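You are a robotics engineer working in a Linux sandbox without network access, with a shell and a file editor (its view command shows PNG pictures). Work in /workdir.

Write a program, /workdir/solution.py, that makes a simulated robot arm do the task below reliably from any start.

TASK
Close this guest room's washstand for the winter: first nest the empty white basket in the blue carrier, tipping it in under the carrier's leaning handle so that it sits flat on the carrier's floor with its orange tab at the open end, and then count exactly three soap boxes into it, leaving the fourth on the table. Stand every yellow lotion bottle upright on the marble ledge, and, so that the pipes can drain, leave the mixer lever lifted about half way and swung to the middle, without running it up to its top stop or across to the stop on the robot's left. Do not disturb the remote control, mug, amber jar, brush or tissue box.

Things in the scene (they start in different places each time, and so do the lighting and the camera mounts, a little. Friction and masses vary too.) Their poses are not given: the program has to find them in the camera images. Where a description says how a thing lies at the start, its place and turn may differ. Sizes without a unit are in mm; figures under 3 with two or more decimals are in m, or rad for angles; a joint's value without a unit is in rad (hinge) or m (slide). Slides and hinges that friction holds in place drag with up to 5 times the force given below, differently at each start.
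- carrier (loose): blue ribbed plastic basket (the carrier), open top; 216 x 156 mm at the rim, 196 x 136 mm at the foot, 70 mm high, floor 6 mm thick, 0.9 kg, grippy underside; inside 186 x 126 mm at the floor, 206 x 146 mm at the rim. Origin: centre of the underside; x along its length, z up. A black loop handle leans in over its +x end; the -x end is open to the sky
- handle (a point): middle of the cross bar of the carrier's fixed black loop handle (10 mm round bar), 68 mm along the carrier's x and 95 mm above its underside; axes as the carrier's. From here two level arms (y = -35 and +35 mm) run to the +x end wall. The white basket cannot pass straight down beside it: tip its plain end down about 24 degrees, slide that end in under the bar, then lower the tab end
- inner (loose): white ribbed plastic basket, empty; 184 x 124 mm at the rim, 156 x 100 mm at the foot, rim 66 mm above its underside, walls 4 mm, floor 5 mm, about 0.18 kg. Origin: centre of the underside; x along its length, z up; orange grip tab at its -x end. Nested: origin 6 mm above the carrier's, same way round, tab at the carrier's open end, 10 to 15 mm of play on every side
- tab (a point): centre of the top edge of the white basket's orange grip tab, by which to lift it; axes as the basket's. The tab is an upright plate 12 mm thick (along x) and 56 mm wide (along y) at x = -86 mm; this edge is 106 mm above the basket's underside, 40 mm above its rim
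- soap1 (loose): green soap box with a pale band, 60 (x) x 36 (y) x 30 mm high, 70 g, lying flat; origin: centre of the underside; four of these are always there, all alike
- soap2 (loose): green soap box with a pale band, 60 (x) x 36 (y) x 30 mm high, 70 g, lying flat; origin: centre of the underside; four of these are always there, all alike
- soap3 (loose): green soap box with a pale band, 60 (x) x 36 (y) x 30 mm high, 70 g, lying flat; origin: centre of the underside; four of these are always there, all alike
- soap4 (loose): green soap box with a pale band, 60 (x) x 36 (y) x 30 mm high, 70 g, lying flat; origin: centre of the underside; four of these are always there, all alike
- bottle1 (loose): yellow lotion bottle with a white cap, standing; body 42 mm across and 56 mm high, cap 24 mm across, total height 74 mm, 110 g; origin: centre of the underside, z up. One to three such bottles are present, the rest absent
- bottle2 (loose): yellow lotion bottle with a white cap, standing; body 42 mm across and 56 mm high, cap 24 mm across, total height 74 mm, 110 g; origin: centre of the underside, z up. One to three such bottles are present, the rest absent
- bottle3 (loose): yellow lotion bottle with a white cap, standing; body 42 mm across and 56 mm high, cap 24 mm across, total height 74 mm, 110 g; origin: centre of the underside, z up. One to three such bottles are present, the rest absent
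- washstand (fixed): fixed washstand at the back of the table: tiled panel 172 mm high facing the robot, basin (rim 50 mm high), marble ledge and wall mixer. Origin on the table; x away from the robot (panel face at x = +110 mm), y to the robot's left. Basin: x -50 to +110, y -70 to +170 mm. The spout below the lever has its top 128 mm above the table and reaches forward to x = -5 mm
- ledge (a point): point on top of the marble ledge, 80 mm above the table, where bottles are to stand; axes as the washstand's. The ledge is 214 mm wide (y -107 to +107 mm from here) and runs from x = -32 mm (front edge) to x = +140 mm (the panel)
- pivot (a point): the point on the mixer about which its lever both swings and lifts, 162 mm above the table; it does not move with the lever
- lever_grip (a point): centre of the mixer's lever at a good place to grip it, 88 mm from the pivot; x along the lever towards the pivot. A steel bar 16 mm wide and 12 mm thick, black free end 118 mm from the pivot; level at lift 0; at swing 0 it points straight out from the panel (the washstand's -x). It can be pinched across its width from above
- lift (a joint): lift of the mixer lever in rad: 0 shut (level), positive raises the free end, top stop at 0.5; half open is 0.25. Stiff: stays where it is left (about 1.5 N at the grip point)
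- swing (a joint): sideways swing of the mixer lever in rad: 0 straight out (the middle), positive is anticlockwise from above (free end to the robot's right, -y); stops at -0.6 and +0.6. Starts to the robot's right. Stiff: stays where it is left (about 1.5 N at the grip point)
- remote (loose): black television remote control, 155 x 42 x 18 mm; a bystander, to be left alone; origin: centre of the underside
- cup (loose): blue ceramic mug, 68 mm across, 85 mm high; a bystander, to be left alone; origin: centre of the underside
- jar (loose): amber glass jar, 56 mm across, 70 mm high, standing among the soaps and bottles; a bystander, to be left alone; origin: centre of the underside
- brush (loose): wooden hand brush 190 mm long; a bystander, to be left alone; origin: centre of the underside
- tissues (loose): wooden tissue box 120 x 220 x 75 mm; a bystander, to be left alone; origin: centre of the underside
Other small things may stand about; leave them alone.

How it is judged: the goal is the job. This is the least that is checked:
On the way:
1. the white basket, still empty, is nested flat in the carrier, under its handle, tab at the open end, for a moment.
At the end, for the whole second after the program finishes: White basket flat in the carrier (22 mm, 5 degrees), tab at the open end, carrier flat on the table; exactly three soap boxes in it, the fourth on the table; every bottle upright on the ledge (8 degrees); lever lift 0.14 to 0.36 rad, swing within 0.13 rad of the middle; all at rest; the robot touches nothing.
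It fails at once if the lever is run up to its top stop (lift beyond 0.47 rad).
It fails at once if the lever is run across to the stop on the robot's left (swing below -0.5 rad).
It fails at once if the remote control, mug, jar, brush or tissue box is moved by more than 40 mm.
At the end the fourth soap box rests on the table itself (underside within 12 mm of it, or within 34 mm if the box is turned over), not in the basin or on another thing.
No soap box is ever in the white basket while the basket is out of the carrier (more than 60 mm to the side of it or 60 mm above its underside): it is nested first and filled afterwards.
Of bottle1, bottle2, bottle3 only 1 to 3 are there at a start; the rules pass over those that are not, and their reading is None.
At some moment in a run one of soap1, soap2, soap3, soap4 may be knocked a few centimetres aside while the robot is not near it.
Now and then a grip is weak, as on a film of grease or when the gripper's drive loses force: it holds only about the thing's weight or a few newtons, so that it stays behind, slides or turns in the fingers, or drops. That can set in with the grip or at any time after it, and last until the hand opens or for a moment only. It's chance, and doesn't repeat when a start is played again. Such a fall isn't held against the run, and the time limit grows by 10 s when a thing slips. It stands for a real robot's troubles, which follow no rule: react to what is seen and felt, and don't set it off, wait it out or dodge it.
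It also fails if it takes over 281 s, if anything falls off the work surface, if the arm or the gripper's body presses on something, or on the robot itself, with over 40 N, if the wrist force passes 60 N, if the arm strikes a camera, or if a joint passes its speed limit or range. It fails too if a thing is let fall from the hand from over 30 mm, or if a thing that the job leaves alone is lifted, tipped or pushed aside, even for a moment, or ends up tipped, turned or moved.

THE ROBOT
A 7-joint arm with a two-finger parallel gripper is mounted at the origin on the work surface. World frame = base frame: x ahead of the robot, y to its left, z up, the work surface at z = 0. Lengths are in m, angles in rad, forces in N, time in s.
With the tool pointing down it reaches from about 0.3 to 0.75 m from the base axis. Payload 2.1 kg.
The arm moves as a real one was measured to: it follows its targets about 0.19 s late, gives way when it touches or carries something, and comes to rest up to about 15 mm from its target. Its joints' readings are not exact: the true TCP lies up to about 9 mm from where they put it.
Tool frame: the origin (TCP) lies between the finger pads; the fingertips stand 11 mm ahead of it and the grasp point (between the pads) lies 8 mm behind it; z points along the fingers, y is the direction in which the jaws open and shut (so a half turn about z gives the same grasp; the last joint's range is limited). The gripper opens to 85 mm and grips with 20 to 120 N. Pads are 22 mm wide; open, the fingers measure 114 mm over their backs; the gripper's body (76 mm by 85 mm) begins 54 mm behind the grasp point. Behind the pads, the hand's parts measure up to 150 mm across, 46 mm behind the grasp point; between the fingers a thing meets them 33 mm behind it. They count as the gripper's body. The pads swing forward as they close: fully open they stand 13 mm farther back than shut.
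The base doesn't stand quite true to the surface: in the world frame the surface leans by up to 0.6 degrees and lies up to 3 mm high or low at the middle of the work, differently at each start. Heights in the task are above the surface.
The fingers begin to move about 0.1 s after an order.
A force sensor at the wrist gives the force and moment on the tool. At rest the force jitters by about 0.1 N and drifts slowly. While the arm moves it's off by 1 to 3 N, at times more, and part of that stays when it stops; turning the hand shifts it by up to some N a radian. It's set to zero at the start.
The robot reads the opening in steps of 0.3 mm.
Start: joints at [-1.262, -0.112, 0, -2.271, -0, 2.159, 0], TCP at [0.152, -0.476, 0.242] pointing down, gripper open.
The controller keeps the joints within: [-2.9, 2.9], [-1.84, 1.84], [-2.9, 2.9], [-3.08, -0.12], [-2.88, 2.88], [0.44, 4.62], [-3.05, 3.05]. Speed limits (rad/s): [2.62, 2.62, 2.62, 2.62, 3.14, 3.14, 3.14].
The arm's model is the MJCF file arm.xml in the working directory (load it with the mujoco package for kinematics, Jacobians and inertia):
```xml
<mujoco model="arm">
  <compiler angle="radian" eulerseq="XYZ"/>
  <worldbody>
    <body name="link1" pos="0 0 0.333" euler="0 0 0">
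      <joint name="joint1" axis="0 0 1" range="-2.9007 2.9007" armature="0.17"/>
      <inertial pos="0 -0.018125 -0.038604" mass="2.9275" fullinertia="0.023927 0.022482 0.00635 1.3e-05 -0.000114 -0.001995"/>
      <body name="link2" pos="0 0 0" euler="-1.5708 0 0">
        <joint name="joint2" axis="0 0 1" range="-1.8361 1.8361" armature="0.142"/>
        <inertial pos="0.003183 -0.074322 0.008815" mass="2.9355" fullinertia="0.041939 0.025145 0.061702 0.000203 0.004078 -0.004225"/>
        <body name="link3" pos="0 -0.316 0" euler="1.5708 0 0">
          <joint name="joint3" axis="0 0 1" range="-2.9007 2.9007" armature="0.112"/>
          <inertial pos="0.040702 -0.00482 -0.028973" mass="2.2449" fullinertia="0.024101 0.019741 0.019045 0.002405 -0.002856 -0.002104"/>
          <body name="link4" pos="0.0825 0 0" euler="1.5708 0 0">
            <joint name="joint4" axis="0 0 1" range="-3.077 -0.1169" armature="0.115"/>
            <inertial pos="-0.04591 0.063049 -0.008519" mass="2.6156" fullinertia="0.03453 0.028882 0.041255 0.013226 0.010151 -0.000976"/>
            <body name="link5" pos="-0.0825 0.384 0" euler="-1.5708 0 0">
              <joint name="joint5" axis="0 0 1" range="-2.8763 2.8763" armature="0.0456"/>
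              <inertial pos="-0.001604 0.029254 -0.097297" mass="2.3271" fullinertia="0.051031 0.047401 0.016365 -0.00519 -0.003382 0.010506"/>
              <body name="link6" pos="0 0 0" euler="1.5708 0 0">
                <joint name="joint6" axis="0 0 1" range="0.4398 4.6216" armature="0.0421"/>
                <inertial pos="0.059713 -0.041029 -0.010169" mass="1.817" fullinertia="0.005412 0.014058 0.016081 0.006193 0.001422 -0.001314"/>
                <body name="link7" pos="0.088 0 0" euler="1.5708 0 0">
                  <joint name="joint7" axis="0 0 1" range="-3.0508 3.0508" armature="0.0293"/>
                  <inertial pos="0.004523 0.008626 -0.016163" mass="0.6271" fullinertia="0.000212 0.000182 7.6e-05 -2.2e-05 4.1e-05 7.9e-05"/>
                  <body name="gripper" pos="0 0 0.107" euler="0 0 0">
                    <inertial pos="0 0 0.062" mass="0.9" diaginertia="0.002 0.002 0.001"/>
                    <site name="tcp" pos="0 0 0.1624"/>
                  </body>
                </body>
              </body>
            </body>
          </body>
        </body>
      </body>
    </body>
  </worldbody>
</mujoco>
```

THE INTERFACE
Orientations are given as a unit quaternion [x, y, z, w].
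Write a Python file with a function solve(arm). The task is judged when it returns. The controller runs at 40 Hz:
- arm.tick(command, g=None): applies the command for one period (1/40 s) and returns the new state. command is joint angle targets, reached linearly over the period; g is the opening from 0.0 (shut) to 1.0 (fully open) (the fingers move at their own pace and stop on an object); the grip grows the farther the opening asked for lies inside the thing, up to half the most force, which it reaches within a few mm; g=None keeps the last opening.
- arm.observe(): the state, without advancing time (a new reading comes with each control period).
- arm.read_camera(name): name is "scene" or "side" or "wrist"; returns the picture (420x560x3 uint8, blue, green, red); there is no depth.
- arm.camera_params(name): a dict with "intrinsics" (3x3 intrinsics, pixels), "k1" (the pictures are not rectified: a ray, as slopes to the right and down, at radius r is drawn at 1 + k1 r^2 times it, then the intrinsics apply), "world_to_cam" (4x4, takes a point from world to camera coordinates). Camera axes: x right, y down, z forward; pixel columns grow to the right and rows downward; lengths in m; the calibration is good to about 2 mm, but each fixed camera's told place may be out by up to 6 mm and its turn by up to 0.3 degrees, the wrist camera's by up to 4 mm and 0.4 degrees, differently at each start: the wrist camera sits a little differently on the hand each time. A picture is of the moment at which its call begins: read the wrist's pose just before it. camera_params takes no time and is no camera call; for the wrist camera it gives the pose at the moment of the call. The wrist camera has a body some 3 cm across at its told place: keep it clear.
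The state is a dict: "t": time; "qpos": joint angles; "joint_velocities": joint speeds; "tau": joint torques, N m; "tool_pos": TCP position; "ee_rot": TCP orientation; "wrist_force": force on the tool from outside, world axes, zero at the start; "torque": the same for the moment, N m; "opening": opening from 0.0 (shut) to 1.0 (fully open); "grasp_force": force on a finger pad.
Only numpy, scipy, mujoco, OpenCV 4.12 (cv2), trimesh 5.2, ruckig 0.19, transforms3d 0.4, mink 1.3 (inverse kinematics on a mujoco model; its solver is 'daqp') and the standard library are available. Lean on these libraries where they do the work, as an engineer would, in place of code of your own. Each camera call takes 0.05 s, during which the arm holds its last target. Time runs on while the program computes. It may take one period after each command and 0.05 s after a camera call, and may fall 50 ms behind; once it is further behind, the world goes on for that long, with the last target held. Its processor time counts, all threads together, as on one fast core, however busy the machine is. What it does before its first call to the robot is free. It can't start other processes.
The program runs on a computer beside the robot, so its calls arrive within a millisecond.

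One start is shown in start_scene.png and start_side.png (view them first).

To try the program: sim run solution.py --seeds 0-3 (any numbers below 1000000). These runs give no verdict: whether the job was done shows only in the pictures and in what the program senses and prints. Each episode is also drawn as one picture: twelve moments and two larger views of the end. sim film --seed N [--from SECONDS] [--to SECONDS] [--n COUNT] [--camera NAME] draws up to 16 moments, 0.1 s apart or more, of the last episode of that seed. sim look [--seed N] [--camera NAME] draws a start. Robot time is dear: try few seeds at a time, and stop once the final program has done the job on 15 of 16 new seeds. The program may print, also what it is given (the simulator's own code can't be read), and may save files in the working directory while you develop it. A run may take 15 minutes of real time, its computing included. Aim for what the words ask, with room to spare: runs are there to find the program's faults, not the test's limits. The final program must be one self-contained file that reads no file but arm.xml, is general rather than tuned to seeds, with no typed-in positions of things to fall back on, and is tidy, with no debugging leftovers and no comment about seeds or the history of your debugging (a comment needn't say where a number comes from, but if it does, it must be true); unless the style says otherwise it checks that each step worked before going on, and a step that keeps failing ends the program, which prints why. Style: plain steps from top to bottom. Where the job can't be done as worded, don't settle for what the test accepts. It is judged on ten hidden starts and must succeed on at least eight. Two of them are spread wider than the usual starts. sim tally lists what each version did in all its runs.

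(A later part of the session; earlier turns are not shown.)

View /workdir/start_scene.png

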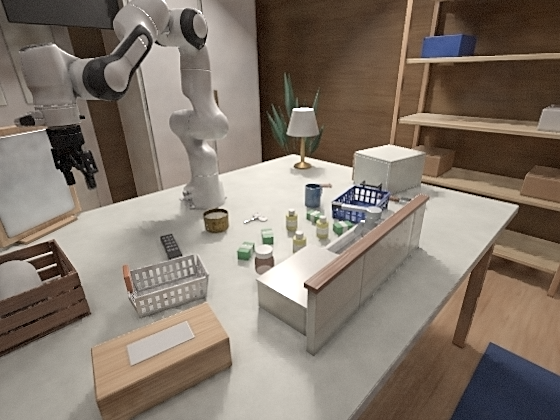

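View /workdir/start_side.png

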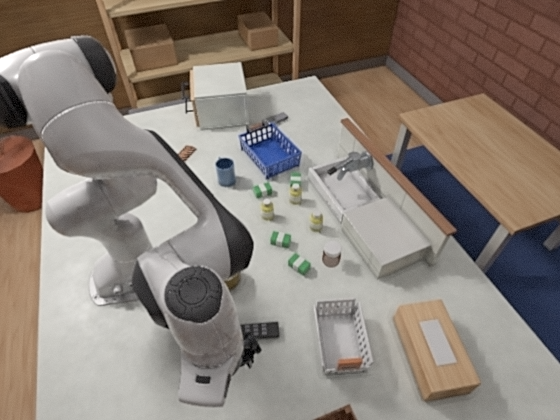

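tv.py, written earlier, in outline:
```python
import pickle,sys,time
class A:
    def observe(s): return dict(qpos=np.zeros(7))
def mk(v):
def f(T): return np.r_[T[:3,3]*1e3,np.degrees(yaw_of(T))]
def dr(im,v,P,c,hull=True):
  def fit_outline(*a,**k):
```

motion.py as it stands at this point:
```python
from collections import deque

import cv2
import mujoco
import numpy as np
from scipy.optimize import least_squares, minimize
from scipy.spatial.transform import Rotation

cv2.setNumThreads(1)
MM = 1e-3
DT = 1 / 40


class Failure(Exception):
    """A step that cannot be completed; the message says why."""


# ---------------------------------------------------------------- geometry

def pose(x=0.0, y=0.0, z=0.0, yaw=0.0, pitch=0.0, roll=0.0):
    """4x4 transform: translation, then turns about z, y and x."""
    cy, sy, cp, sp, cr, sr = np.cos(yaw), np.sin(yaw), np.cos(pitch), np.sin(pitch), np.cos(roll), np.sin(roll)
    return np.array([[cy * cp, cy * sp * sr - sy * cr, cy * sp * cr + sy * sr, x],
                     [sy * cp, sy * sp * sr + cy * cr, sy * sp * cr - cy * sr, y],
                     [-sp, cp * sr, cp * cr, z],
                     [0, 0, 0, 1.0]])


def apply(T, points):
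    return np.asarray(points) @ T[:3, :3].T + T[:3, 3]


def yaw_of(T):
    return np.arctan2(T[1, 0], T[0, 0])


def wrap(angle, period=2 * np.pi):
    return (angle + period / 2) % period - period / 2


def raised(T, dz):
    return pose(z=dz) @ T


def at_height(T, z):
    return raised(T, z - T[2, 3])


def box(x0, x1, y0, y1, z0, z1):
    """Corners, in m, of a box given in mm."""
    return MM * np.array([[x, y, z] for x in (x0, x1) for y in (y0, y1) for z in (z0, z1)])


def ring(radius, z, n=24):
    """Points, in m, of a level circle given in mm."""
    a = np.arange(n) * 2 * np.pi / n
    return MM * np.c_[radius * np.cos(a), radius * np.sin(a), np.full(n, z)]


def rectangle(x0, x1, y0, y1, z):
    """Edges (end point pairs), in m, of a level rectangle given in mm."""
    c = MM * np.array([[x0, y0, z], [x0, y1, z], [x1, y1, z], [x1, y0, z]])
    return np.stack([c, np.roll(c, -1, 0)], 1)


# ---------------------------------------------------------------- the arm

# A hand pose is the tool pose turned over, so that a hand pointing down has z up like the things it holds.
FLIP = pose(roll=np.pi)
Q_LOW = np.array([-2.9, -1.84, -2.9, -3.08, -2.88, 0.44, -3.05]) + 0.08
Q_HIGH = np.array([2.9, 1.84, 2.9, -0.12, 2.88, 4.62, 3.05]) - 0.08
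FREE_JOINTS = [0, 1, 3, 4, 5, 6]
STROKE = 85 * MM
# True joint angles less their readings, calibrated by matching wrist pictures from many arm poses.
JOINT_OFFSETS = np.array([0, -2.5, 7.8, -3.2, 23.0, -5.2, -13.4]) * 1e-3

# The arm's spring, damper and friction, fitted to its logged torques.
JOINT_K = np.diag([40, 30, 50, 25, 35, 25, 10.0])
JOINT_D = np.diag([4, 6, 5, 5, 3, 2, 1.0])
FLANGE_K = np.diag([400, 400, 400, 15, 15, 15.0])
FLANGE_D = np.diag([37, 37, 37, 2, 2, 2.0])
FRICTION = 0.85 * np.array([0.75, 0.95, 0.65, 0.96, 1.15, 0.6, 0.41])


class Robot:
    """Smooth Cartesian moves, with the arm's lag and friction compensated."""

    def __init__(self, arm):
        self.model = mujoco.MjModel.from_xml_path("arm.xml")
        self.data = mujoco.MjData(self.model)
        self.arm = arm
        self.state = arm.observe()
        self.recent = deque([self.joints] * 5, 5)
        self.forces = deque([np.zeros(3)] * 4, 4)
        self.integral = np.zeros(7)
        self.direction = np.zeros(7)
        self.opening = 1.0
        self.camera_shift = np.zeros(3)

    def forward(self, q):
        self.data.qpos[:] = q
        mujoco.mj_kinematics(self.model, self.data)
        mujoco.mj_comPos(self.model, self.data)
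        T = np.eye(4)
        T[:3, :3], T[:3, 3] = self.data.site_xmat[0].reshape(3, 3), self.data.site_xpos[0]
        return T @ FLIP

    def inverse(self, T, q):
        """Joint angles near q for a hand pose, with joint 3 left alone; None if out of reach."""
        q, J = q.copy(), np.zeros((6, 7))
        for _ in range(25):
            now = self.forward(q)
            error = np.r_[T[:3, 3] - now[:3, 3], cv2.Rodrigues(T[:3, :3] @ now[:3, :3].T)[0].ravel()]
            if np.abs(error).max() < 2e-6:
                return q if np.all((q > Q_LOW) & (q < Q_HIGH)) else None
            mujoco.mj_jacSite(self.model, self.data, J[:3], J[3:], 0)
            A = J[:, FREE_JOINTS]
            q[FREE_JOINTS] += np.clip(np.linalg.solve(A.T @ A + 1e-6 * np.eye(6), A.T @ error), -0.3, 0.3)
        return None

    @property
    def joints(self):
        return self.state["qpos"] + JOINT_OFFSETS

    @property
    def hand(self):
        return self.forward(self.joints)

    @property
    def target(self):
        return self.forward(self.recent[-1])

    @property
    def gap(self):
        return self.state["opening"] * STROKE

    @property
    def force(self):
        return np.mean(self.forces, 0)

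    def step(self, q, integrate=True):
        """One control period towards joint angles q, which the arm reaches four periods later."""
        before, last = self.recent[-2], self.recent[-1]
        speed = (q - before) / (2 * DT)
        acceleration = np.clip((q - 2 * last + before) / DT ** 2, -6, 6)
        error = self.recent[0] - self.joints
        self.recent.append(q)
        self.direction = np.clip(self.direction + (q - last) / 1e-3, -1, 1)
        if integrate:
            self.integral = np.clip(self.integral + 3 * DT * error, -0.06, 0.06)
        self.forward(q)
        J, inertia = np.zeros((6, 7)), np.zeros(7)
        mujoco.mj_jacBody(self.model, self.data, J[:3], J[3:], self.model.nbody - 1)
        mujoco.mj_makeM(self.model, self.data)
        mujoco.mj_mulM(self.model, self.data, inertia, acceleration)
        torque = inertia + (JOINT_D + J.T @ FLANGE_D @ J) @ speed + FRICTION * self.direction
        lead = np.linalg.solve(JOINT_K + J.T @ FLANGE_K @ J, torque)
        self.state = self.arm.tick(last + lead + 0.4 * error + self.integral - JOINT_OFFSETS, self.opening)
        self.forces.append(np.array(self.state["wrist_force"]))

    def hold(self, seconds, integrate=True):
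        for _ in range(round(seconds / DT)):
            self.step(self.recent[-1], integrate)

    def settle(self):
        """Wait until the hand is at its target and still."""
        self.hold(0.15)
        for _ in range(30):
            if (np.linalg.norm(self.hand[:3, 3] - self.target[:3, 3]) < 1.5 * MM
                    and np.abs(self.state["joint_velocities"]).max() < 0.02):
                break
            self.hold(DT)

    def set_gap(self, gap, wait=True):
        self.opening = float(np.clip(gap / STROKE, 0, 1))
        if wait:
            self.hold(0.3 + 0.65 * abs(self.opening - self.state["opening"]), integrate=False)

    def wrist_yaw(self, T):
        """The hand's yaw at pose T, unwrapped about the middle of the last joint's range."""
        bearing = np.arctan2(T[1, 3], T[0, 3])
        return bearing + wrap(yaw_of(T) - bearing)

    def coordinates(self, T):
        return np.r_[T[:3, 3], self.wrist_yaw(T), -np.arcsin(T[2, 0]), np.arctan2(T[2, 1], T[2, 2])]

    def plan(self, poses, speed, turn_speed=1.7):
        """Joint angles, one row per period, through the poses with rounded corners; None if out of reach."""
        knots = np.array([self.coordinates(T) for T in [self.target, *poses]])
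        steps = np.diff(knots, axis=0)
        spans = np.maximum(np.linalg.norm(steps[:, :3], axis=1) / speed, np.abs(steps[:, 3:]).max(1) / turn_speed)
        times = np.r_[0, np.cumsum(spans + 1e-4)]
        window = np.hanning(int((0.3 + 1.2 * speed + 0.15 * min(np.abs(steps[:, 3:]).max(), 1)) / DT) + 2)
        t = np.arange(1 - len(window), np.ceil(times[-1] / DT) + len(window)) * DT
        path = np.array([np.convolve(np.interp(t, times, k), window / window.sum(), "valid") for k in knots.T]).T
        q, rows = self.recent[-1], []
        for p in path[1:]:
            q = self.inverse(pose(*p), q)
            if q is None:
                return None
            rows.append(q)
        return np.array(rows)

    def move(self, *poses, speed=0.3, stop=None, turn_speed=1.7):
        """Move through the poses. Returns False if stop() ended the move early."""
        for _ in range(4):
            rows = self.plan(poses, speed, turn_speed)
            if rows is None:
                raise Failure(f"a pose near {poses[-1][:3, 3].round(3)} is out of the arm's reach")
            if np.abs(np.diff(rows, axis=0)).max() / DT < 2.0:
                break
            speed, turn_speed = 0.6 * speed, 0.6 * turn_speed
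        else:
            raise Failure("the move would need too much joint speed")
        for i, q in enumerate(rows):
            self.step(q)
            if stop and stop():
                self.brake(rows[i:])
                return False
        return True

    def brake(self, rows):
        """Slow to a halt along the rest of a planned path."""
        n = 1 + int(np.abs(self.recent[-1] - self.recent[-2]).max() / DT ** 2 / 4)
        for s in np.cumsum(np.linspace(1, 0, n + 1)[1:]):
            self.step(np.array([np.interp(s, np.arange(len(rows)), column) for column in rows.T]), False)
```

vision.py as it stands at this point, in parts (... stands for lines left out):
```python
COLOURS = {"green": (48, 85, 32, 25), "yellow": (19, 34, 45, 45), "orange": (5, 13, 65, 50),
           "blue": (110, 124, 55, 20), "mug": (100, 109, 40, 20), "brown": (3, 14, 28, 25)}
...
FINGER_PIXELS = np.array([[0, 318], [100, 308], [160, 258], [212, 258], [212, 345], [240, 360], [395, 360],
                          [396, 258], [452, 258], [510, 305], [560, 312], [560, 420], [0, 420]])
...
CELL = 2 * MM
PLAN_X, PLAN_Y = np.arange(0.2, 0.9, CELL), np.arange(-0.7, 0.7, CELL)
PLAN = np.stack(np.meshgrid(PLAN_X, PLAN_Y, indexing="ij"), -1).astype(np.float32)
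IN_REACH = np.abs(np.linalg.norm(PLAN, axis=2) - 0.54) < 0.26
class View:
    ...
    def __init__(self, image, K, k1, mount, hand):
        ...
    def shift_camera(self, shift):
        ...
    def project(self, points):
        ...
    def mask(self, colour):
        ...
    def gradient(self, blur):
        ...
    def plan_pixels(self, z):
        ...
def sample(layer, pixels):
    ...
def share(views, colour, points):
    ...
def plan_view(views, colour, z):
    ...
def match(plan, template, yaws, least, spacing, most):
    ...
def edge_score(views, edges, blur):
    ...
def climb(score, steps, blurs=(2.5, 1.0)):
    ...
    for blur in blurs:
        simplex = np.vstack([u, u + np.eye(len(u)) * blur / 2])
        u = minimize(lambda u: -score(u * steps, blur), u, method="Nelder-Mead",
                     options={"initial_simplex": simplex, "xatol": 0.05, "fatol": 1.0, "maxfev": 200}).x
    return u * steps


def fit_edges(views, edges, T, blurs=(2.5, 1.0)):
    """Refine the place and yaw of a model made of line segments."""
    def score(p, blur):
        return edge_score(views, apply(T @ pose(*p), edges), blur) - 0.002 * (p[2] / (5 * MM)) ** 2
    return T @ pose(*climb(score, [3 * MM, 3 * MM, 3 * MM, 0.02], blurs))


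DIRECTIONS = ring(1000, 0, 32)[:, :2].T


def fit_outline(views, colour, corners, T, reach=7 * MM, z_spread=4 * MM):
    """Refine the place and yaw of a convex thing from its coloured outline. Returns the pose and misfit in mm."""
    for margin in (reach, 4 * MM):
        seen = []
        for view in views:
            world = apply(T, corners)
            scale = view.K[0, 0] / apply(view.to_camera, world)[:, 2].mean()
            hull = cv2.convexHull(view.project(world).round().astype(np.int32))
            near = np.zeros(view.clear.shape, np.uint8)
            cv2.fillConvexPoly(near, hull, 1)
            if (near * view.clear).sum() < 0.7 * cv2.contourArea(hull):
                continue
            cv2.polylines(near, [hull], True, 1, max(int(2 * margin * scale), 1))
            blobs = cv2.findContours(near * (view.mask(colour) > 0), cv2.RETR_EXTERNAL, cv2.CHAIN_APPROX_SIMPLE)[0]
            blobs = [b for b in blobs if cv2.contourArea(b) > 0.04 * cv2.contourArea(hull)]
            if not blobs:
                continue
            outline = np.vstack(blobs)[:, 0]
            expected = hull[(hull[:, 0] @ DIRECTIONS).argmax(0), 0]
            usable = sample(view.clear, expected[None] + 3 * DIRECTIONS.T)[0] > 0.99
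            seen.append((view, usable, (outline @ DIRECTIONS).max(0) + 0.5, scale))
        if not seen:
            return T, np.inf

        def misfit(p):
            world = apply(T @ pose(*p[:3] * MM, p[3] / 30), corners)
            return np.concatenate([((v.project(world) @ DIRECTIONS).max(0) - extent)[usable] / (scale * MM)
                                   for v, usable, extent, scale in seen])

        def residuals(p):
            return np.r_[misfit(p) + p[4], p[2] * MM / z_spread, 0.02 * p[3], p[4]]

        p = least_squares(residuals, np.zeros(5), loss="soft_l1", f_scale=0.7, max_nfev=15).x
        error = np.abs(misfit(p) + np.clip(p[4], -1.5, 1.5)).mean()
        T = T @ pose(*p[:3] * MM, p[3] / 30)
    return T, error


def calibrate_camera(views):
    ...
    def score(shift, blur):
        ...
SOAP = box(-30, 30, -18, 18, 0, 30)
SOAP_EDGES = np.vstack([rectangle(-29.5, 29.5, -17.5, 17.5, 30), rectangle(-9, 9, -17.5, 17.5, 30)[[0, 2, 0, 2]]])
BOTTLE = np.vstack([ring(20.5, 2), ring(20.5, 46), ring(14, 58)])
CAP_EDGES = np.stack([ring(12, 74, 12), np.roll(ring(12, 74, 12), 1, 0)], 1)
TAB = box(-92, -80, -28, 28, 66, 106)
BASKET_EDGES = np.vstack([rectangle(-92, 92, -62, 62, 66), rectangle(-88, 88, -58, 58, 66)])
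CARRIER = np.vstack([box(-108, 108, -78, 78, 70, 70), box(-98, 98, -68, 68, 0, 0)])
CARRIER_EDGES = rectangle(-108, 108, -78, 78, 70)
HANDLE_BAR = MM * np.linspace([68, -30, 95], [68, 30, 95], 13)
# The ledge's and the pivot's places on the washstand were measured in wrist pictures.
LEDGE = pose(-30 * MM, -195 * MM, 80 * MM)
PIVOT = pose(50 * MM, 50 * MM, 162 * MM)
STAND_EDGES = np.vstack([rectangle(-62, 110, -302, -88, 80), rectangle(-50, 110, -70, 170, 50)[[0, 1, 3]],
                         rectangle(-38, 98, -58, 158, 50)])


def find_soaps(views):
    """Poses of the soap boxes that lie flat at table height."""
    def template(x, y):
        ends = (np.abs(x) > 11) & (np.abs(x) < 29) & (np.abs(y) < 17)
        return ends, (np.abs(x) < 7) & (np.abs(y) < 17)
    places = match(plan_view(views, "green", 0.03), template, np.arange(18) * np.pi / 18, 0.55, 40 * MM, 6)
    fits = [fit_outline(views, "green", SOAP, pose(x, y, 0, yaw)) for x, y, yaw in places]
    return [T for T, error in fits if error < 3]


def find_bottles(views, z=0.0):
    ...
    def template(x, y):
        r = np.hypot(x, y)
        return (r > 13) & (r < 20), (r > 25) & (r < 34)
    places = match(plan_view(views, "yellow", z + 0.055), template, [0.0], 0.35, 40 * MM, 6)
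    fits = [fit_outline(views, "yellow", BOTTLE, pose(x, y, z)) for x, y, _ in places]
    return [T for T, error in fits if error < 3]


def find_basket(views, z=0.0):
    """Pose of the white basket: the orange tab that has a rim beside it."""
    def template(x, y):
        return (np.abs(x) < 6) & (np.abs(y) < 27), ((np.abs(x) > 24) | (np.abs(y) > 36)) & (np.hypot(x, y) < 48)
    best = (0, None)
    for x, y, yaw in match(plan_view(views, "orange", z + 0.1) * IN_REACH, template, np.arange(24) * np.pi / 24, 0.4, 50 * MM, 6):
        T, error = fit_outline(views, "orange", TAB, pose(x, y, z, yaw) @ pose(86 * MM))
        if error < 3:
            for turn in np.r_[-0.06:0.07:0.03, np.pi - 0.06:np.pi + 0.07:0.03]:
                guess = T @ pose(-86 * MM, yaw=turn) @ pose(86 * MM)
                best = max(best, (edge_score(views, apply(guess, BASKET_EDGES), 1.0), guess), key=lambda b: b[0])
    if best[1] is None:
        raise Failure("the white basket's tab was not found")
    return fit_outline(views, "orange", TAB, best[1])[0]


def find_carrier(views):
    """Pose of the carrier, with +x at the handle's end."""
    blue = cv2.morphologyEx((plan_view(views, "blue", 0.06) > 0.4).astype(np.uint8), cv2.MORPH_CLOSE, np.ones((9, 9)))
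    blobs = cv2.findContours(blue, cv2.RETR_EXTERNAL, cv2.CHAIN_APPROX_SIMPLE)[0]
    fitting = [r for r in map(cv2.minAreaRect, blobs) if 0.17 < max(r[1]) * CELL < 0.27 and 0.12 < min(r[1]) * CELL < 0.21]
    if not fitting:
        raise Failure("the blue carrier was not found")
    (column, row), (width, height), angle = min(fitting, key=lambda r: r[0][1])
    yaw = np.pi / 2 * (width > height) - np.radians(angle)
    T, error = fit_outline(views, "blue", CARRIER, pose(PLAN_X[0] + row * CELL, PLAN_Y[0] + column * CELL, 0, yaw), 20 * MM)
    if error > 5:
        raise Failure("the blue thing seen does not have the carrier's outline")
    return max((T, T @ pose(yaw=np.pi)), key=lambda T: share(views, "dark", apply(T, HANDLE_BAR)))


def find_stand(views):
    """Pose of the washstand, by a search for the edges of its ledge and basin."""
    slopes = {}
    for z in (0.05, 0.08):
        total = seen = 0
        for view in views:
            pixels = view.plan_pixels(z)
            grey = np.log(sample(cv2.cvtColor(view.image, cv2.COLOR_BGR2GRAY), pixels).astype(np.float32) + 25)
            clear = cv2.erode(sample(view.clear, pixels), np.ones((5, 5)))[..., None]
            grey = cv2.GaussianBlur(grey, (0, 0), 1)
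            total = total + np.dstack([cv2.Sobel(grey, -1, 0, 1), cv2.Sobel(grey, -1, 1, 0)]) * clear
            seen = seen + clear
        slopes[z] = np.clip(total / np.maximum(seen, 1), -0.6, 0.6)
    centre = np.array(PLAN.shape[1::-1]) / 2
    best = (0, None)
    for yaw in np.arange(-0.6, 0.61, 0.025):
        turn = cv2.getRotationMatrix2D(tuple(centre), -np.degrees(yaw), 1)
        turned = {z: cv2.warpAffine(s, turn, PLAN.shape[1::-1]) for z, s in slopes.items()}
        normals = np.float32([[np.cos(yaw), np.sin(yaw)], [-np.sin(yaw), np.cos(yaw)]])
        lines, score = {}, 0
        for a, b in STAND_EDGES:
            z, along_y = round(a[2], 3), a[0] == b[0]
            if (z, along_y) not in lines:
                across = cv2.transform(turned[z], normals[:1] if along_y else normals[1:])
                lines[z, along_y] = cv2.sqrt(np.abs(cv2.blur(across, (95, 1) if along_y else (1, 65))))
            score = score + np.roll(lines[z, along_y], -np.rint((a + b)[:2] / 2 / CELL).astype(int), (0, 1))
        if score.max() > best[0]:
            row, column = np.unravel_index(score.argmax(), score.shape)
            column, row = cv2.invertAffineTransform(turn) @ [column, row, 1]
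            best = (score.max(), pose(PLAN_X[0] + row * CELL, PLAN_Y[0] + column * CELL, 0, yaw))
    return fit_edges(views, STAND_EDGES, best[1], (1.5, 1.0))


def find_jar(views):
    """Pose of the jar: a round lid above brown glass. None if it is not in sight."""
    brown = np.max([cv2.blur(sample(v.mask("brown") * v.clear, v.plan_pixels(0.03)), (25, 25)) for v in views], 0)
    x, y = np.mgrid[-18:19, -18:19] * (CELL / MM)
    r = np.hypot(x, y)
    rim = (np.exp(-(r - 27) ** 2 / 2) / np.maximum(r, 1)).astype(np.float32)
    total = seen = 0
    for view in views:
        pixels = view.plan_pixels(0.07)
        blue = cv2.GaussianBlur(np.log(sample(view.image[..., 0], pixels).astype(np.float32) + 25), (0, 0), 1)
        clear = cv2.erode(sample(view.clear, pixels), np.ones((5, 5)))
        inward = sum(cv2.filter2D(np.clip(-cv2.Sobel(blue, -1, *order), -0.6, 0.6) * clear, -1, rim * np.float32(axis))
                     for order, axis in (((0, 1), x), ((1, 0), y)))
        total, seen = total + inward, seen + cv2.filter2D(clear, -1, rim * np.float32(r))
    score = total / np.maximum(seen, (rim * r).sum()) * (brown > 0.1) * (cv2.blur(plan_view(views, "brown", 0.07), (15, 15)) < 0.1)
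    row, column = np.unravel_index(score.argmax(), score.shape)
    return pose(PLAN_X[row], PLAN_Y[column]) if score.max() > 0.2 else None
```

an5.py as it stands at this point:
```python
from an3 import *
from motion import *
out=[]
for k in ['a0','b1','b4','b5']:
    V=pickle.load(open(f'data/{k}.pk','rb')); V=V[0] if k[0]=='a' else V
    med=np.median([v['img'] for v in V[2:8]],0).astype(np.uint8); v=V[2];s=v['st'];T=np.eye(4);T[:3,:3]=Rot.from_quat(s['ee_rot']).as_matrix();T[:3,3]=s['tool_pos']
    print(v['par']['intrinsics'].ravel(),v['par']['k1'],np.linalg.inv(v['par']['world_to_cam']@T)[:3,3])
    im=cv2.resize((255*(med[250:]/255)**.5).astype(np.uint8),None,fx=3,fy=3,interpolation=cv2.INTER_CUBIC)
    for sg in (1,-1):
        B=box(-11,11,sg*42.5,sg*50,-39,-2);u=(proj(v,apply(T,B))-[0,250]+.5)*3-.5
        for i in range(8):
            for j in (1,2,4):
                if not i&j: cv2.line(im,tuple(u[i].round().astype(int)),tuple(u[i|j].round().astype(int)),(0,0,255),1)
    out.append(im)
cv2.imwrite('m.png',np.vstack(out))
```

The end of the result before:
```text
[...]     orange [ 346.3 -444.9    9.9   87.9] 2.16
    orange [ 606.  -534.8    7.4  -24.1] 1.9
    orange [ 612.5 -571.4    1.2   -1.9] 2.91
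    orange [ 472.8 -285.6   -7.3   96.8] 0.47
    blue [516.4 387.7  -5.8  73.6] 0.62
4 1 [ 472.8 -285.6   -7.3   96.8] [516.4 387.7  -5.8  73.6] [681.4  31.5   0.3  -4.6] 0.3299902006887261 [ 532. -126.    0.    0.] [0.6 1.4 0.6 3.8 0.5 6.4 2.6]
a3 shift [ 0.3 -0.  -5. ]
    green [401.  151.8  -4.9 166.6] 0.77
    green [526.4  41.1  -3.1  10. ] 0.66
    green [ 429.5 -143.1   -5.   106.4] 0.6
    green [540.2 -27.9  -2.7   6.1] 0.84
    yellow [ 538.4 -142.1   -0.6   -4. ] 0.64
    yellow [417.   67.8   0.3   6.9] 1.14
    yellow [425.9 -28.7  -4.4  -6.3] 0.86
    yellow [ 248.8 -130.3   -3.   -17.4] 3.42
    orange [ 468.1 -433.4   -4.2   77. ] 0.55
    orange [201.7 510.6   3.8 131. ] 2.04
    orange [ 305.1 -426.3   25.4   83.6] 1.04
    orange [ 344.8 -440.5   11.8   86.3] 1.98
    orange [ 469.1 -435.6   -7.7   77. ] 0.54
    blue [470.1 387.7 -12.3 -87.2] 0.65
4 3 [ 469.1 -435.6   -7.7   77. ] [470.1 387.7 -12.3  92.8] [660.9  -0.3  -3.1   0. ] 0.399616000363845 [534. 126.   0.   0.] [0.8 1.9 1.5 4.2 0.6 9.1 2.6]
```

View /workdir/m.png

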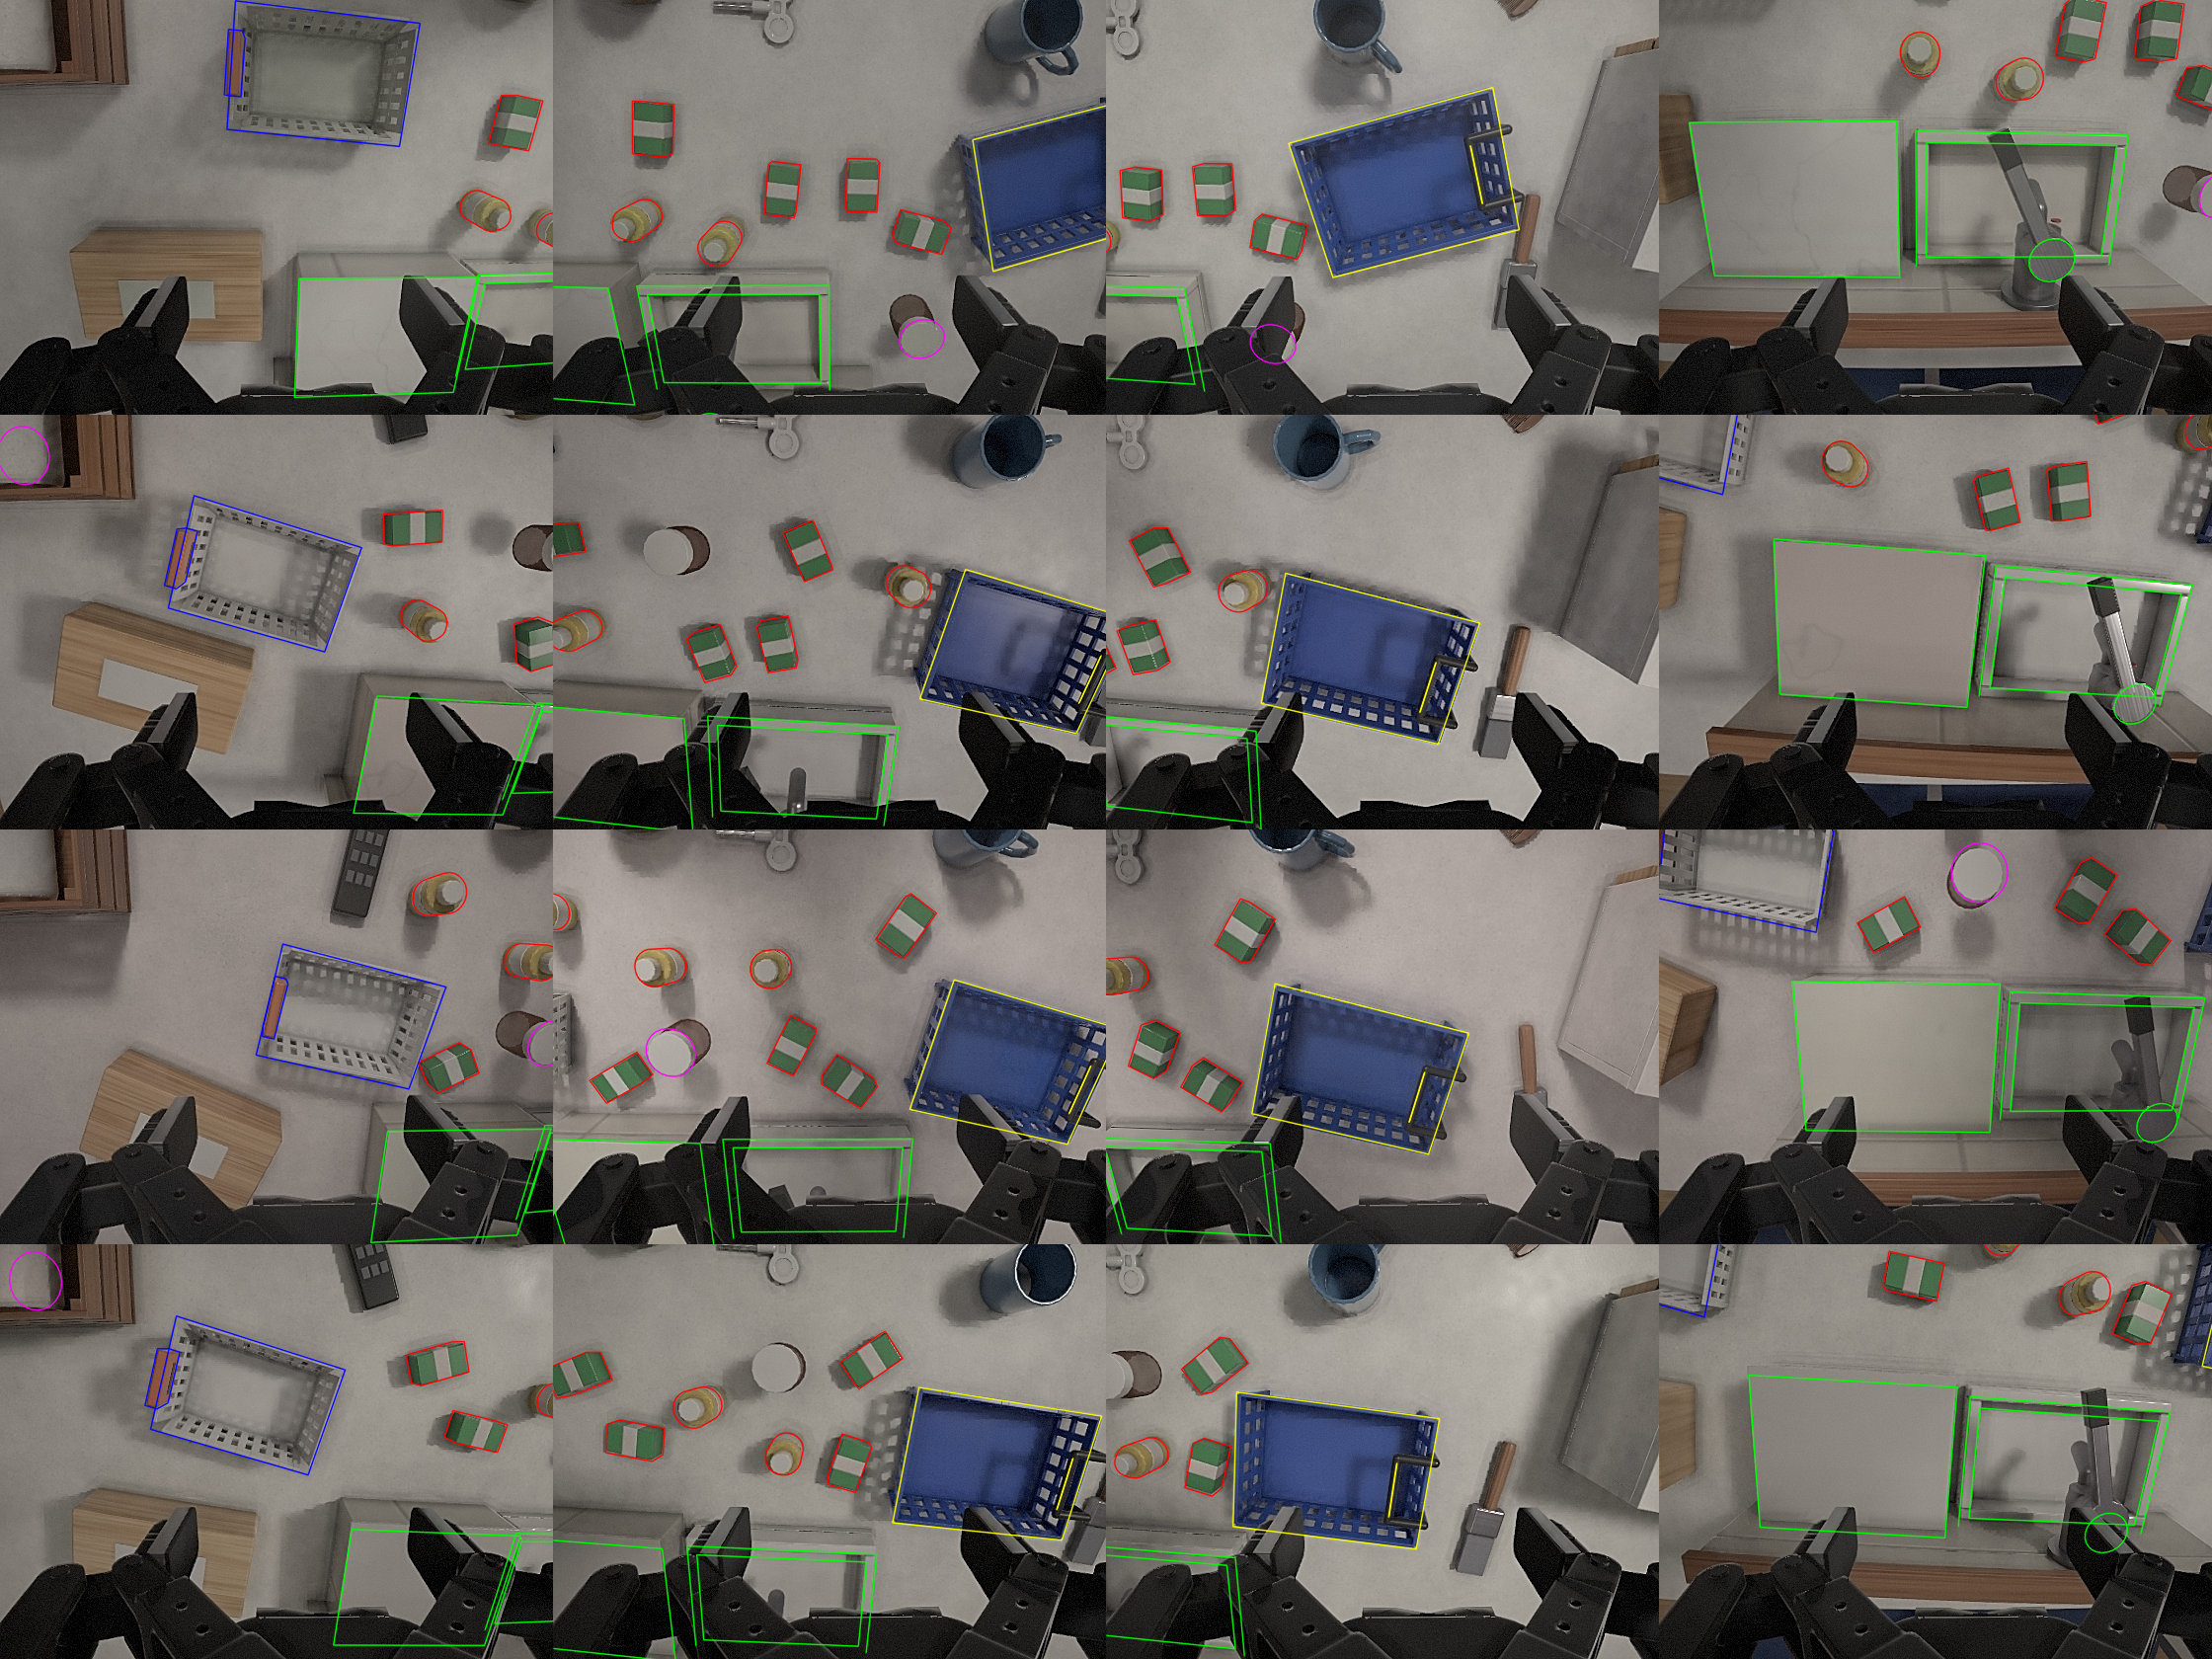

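```bash
cd /workdir; python - <<'E'
s=open('motion.py').read()
s=s.replace('''    def plan(self, poses''','''    def reaches(self, T):
        bearing = np.arctan2(T[1, 3], T[0, 3])
        q = self.inverse(T, np.array([bearing, 0.3, self.recent[-1][2], -2.0, 0, 2.3, bearing - self.wrist_yaw(T)]))
        return q is not None and abs(q[6]) < 2.8 and q[3] < -0.6 and q[5] < 3.0

    def plan(self, poses''')
s=s.replace("stop=None, turn_speed=1.7):\n        \"\"\"Move","stop=None, turn_speed=1.7, integrate=True):\n        \"\"\"Move").replace("            self.step(q)\n","            self.step(q, integrate)\n")
s+='''
    def pushed(self, limit):
        """A test for the wrist force having changed by more than the limit from what it is now."""
        rest = self.force
        return lambda: np.linalg.norm(self.force - rest) > limit

    def relax(self):
        """Stop pressing: take the place where the hand is as its target."""
        T = self.target
        T[:3, 3] = self.hand[:3, 3]
        self.move(T, speed=0.05, integrate=False)

    def feel_down(self, T, limit=4.5):
        """Lower slowly to pose T or until something bears the load. Returns whether something does."""
        self.settle()
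        rest = self.force[2]
        for _ in range(4):
            self.move(T, speed=0.03, stop=lambda: self.force[2] - rest > limit, integrate=False)
            self.hold(0.2, integrate=False)
            if self.force[2] - rest > 0.6 * limit:
                self.relax()
                return True
            if np.linalg.norm(self.target[:3, 3] - T[:3, 3]) < 0.5 * MM:
                break
        return False

    def picture(self):
        """A wrist picture, taken at rest."""
        self.settle()
        self.state = self.arm.observe()
        params = self.arm.camera_params("wrist")
        mount = np.linalg.inv(np.array(params["world_to_cam"]) @ self.forward(self.state["qpos"]))
        view = View(self.arm.read_camera("wrist"), np.array(params["intrinsics"]), float(params["k1"]), mount, self.hand)
        return view.shift_camera(self.camera_shift)

    def look_from(self, T):
        self.set_gap(STROKE, wait=False)
        self.move(T, speed=0.4)
        if self.gap < STROKE - 2 * MM:
            self.set_gap(STROKE)
        return self.picture()
'''
open('motion.py','w').write(s)

s=open('vision.py').read()
a=s.index('def find_soaps');b=s.index('def find_basket')
s=s[:a]+'''def distance(A, B):
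    """Level distance between two poses."""
    return np.hypot(*(A[:2, 3] - B[:2, 3]))


def distinct(fits, limit, spacing):
    """The poses that fit well, best first, leaving out any that overlap a better one."""
    kept = []
    for T, error in sorted(fits, key=lambda fit: fit[1]):
        if error < limit and all(distance(T, other) > spacing for other in kept):
            kept.append(T)
    return kept


def find_soaps(views, z, z_spread=0.1 * MM):
    """Poses of the soap boxes that lie at height z."""
    def template(x, y):
        return (np.abs(x) > 11) & (np.abs(x) < 29) & (np.abs(y) < 17), (np.abs(x) < 7) & (np.abs(y) < 17)
    places = match(plan_view(views, "green", z + 0.03), template, np.arange(18) * np.pi / 18, 0.5, 30 * MM, 8)
    fits = [fit_outline(views, "green", SOAP, pose(x, y, z, yaw), z_spread=z_spread) for x, y, yaw in places]
    green_ends = MM * np.array([[x, y, 30] for x in (-24, -16, 16, 24) for y in (-11, 0, 11)])
    return distinct([fit for fit in fits if share(views, "green", apply(fit[0], green_ends)) > 0.8], 2.5, 42 * MM)[:4]


def find_bottles(views, z):
    """Poses of the bottles that stand at height z."""
    def template(x, y):
        r = np.hypot(x, y)
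        return (r > 13) & (r < 20), (r > 25) & (r < 34)
    places = match(plan_view(views, "yellow", z + 0.053) * IN_REACH, template, [0.0], 0.4, 40 * MM, 5)
    fits = [fit_outline(views, "yellow", BOTTLE, pose(x, y, z)) for x, y, _ in places]
    fits = [fit for fit in fits if share(views, "yellow", apply(fit[0], ring(5, 74))) < 0.3]
    return [at_height(fit_edges(views, CAP_EDGES, T, (1.8, 1.0), 0.1 * MM), z) @ pose(yaw=-yaw_of(T))
            for T in distinct(fits, 4, 40 * MM)]


'''+s[b:]
s=s.replace("reach=7 * MM, z_spread=4 * MM","reach=7 * MM, z_spread=0.1 * MM")
s=s.replace('''def fit_edges(views, edges, T, blurs=(2.5, 1.0)):''','''def fit_edges(views, edges, T, blurs=(2.5, 1.0), z_spread=5 * MM):''').replace("(p[2] / (5 * MM))","(p[2] / z_spread)").replace("[3 * MM, 3 * MM, 3 * MM, 0.02]","[3 * MM, 3 * MM, 0.6 * z_spread, 0.02]")
s=s.replace("def find_basket(views, z=0.0)","def find_basket(views, z)")
s=s.replace("def find_carrier(views)","def find_carrier(views, z)").replace('"blue", 0.06)','"blue", z + 0.06)').replace("column * CELL, 0, yaw), 20 * MM)","column * CELL, z, yaw), 20 * MM)")
s=s.replace('''def find_jar(views):
    """Pose of the jar: a round lid above brown glass. None if it is not in sight."""''','''def find_jars(views):
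    """Poses of whatever looks like the jar: a round pale lid above brown glass."""''')
s=s.replace('''    row, column = np.unravel_index(score.argmax(), score.shape)
    return pose(PLAN_X[row], PLAN_Y[column]) if score.max() > 0.2 else None
''','''    score, jars = score * IN_REACH, []
    while len(jars) < 3 and score.max() > 0.2:
        row, column = np.unravel_index(score.argmax(), score.shape)
        jars.append(pose(PLAN_X[row], PLAN_Y[column]))
        cv2.circle(score, (int(column), int(row)), 30, 0, -1)
    return jars


def lever_pose(stand, swing, lift):
    """The lever's frame: origin at the pivot, the lever along -x."""
    return stand @ PIVOT @ pose(yaw=swing, pitch=lift)


def lever_angles(stand, point):
    """Swing and lift of a lever that passes through the point."""
    x, y, z = apply(np.linalg.inv(stand @ PIVOT), point)
    return np.array([np.arctan2(-y, -x), np.arctan2(z, np.hypot(x, y))])


def find_lever(views, stand):
    """The middle of the lever's black end."""
    inside = MM * np.array([[x, y, 6] for x in (-115, -104, -93) for y in (-5, 5)])
    outside = MM * np.array([[-124, 0, 6], [-104, 17, 6], [-104, -17, 6], [-80, 0, 6]])
    guesses = [lever_pose(stand, swing, lift) for swing in np.arange(-0.6, 0.65, 0.04) for lift in np.arange(0, 0.5, 0.05)]
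    T = max(guesses, key=lambda T: share(views, "dark", apply(T, inside)) - 0.4 * share(views, "dark", apply(T, outside)))
    T, error = fit_outline(views, "dark", LEVER_END, T @ pose(-LEVER_END_RADIUS), 5 * MM, 5 * MM)
    if error > 2.5:
        raise Failure("the lever's black end was not found")
    return T[:3, 3]
''')
s=s.replace("STAND_EDGES = ","LEVER_END, LEVER_END_RADIUS = box(-16, 16, -8.5, 8.5, -6.5, 6.5), 104 * MM\nSTAND_EDGES = ",1)
open('vision.py','w').write(s)
E
cat > tv7.py <<'E'
from tv import *
_fo=fit_outline
def fit_outline(*a,**k):
    r=_fo(*a,**k)
    if a[1]=='dark': print('   ',a[1],f(r[0]),round(r[1],2))
    return r
import tv; tv.fit_outline=fit_outline
ims=[]
for k in 'b1 b2 b4 b5 b6 b7 a0 a3'.split():
    V=pickle.load(open(f'data/{k}.pk','rb')); V=V[0] if k[0]=='a' else V
    W=[mk(v) for v in V[2:8]];sh=calibrate_camera(W);[w.shift_camera(sh) for w in W]
    S=find_soaps(W,0,4*MM);z=np.median([T[2,3] for T in S]);B=find_bottles(W,z);J=find_jars(W);St=find_stand(W[3:]);C=find_carrier(W,z);I=find_basket(W,z)
    print(k,len(S),len(B),round(z*1e3,1),[f(j)[:2] for j in J],'carrier',f(C),f(fit_edges(W,CARRIER_EDGES,C)),'basket',f(I),f(fit_edges(W,BASKET_EDGES,I,(1.5,.8))))
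    try: p=find_lever(W[4:],St);print('  lever',lever_angles(St,p)*100,np.linalg.norm(p-(St@PIVOT)[:3,3])*1e3)
    except Failure as e: print(e);continue
    L=lever_pose(St,*lever_angles(St,p))
    for w in W[4:]:
        im=w.image.copy();im[w.mask('dark')>0,2]=130;dr(im,w,apply(L@pose(-.104),LEVER_END),(0,255,0));dr(im,w,apply(St@PIVOT,ring(20,8)),(0,255,0));u=w.project(apply(L,[-.06,0,0]));ims.append(cv2.resize(cv2.getRectSubPix(im,(160,220),tuple(u)),None,fx=1.6,fy=1.6))
cv2.imwrite('m.png',np.vstack([np.hstack(ims[:len(ims)//2]),np.hstack(ims[len(ims)//2:])]))
E
python tv7.py
```

View /workdir/m.png

```text
b1 4 2 0.0 [array([662., 220.]), array([ 342., -644.])] carrier [467.5 380.5   0.  105.4] [466.5 380.3  -1.6 105.6] basket [ 373.7 -350.4    0.    85.8] [ 371.6 -350.    -1.1   87.1]
    dark [609.5 -58.7 159.7  26.9] 1.54
  lever [45.3  1.7] 101.7810516838724
b2 4 2 -2.4 [array([ 340., -654.]), array([520., 526.]), array([422., -66.])] carrier [538.1 332.6  -2.4  75.7] [533.7 332.6  -3.4  76.4] basket [ 462.5 -410.4   -2.4   74.6] [ 462.  -410.6   -5.4   74.8]
    dark [631.   21.7 161.   22.6] 0.39
  lever [48.3  1.5] 106.02428493687839
b4 4 3 2.0 [array([516., -74.]), array([ 342., -646.])] carrier [536.4 320.3   2.   75.7] [537.5 321.8   0.2  75.9] basket [ 495.  -315.     1.9   77.4] [ 493.4 -313.2   -1.3   79. ]
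    dark [639.   55.6 163.6  18.3] 1.17
  lever [33.2  2.9] 103.43465860493032
b5 4 2 -2.2 [array([ 342., -642.]), array([408.,  46.]), array([ 412., -548.])] carrier [521.4 292.9  -2.2  82.6] [520.7 292.7   0.4  82.4] basket [ 460.3 -429.5   -2.2   74. ] [ 459.5 -430.7   -5.    74.8]
    dark [626.6  11.9 162.7  10.1] 1.86
  lever [28.7  4.7] 110.73743806254241
b6 4 2 1.4 [array([530., -40.]), array([ 342., -644.])] carrier [594.5 327.4   1.3  86.1] [595.6 328.2  -0.1  85.9] basket [ 528.8 -268.5    0.4   83.4] [ 526.9 -269.6    0.6   84.4]
    dark [635.2 -58.2 162.6  26.9] 0.29
  lever [41.9  2.1] 103.96405628176798
b7 4 2 2.0 [array([384.,  16.]), array([ 344., -638.])] carrier [438.5 415.6   2.   81. ] [438.6 420.    3.   80.7] basket [ 406.5 -314.     1.6  105.1] [ 411.1 -312.2   -6.4  102.7]
    dark [609.5  27.9 162.5  17.2] 0.98
  lever [37.9  0.7] 106.55975580586272
a0 4 1 0.4 [array([ 532., -126.])] carrier [513.6 386.2   0.4  73.5] [513.9 384.3   2.7  73.3] basket [ 469.4 -284.1    0.4   97. ] [ 468.6 -285.     0.5   98.1]
    dark [633.4  51.  175.    8.6] 1.9
  lever [33.3 12. ] 106.04701913624217
a3 4 3 -4.0 [array([534., 126.])] carrier [467.6 385.7  -4.   92.9] [462.6 385.9  -3.8  93.6] basket [ 468.  -433.3   -4.    77. ] [ 468.4 -431.6   -5.1   78.4]
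    dark [611.9  17.5 160.   14.5] 1.45
  lever [31.5  1.1] 104.07405336420028
```

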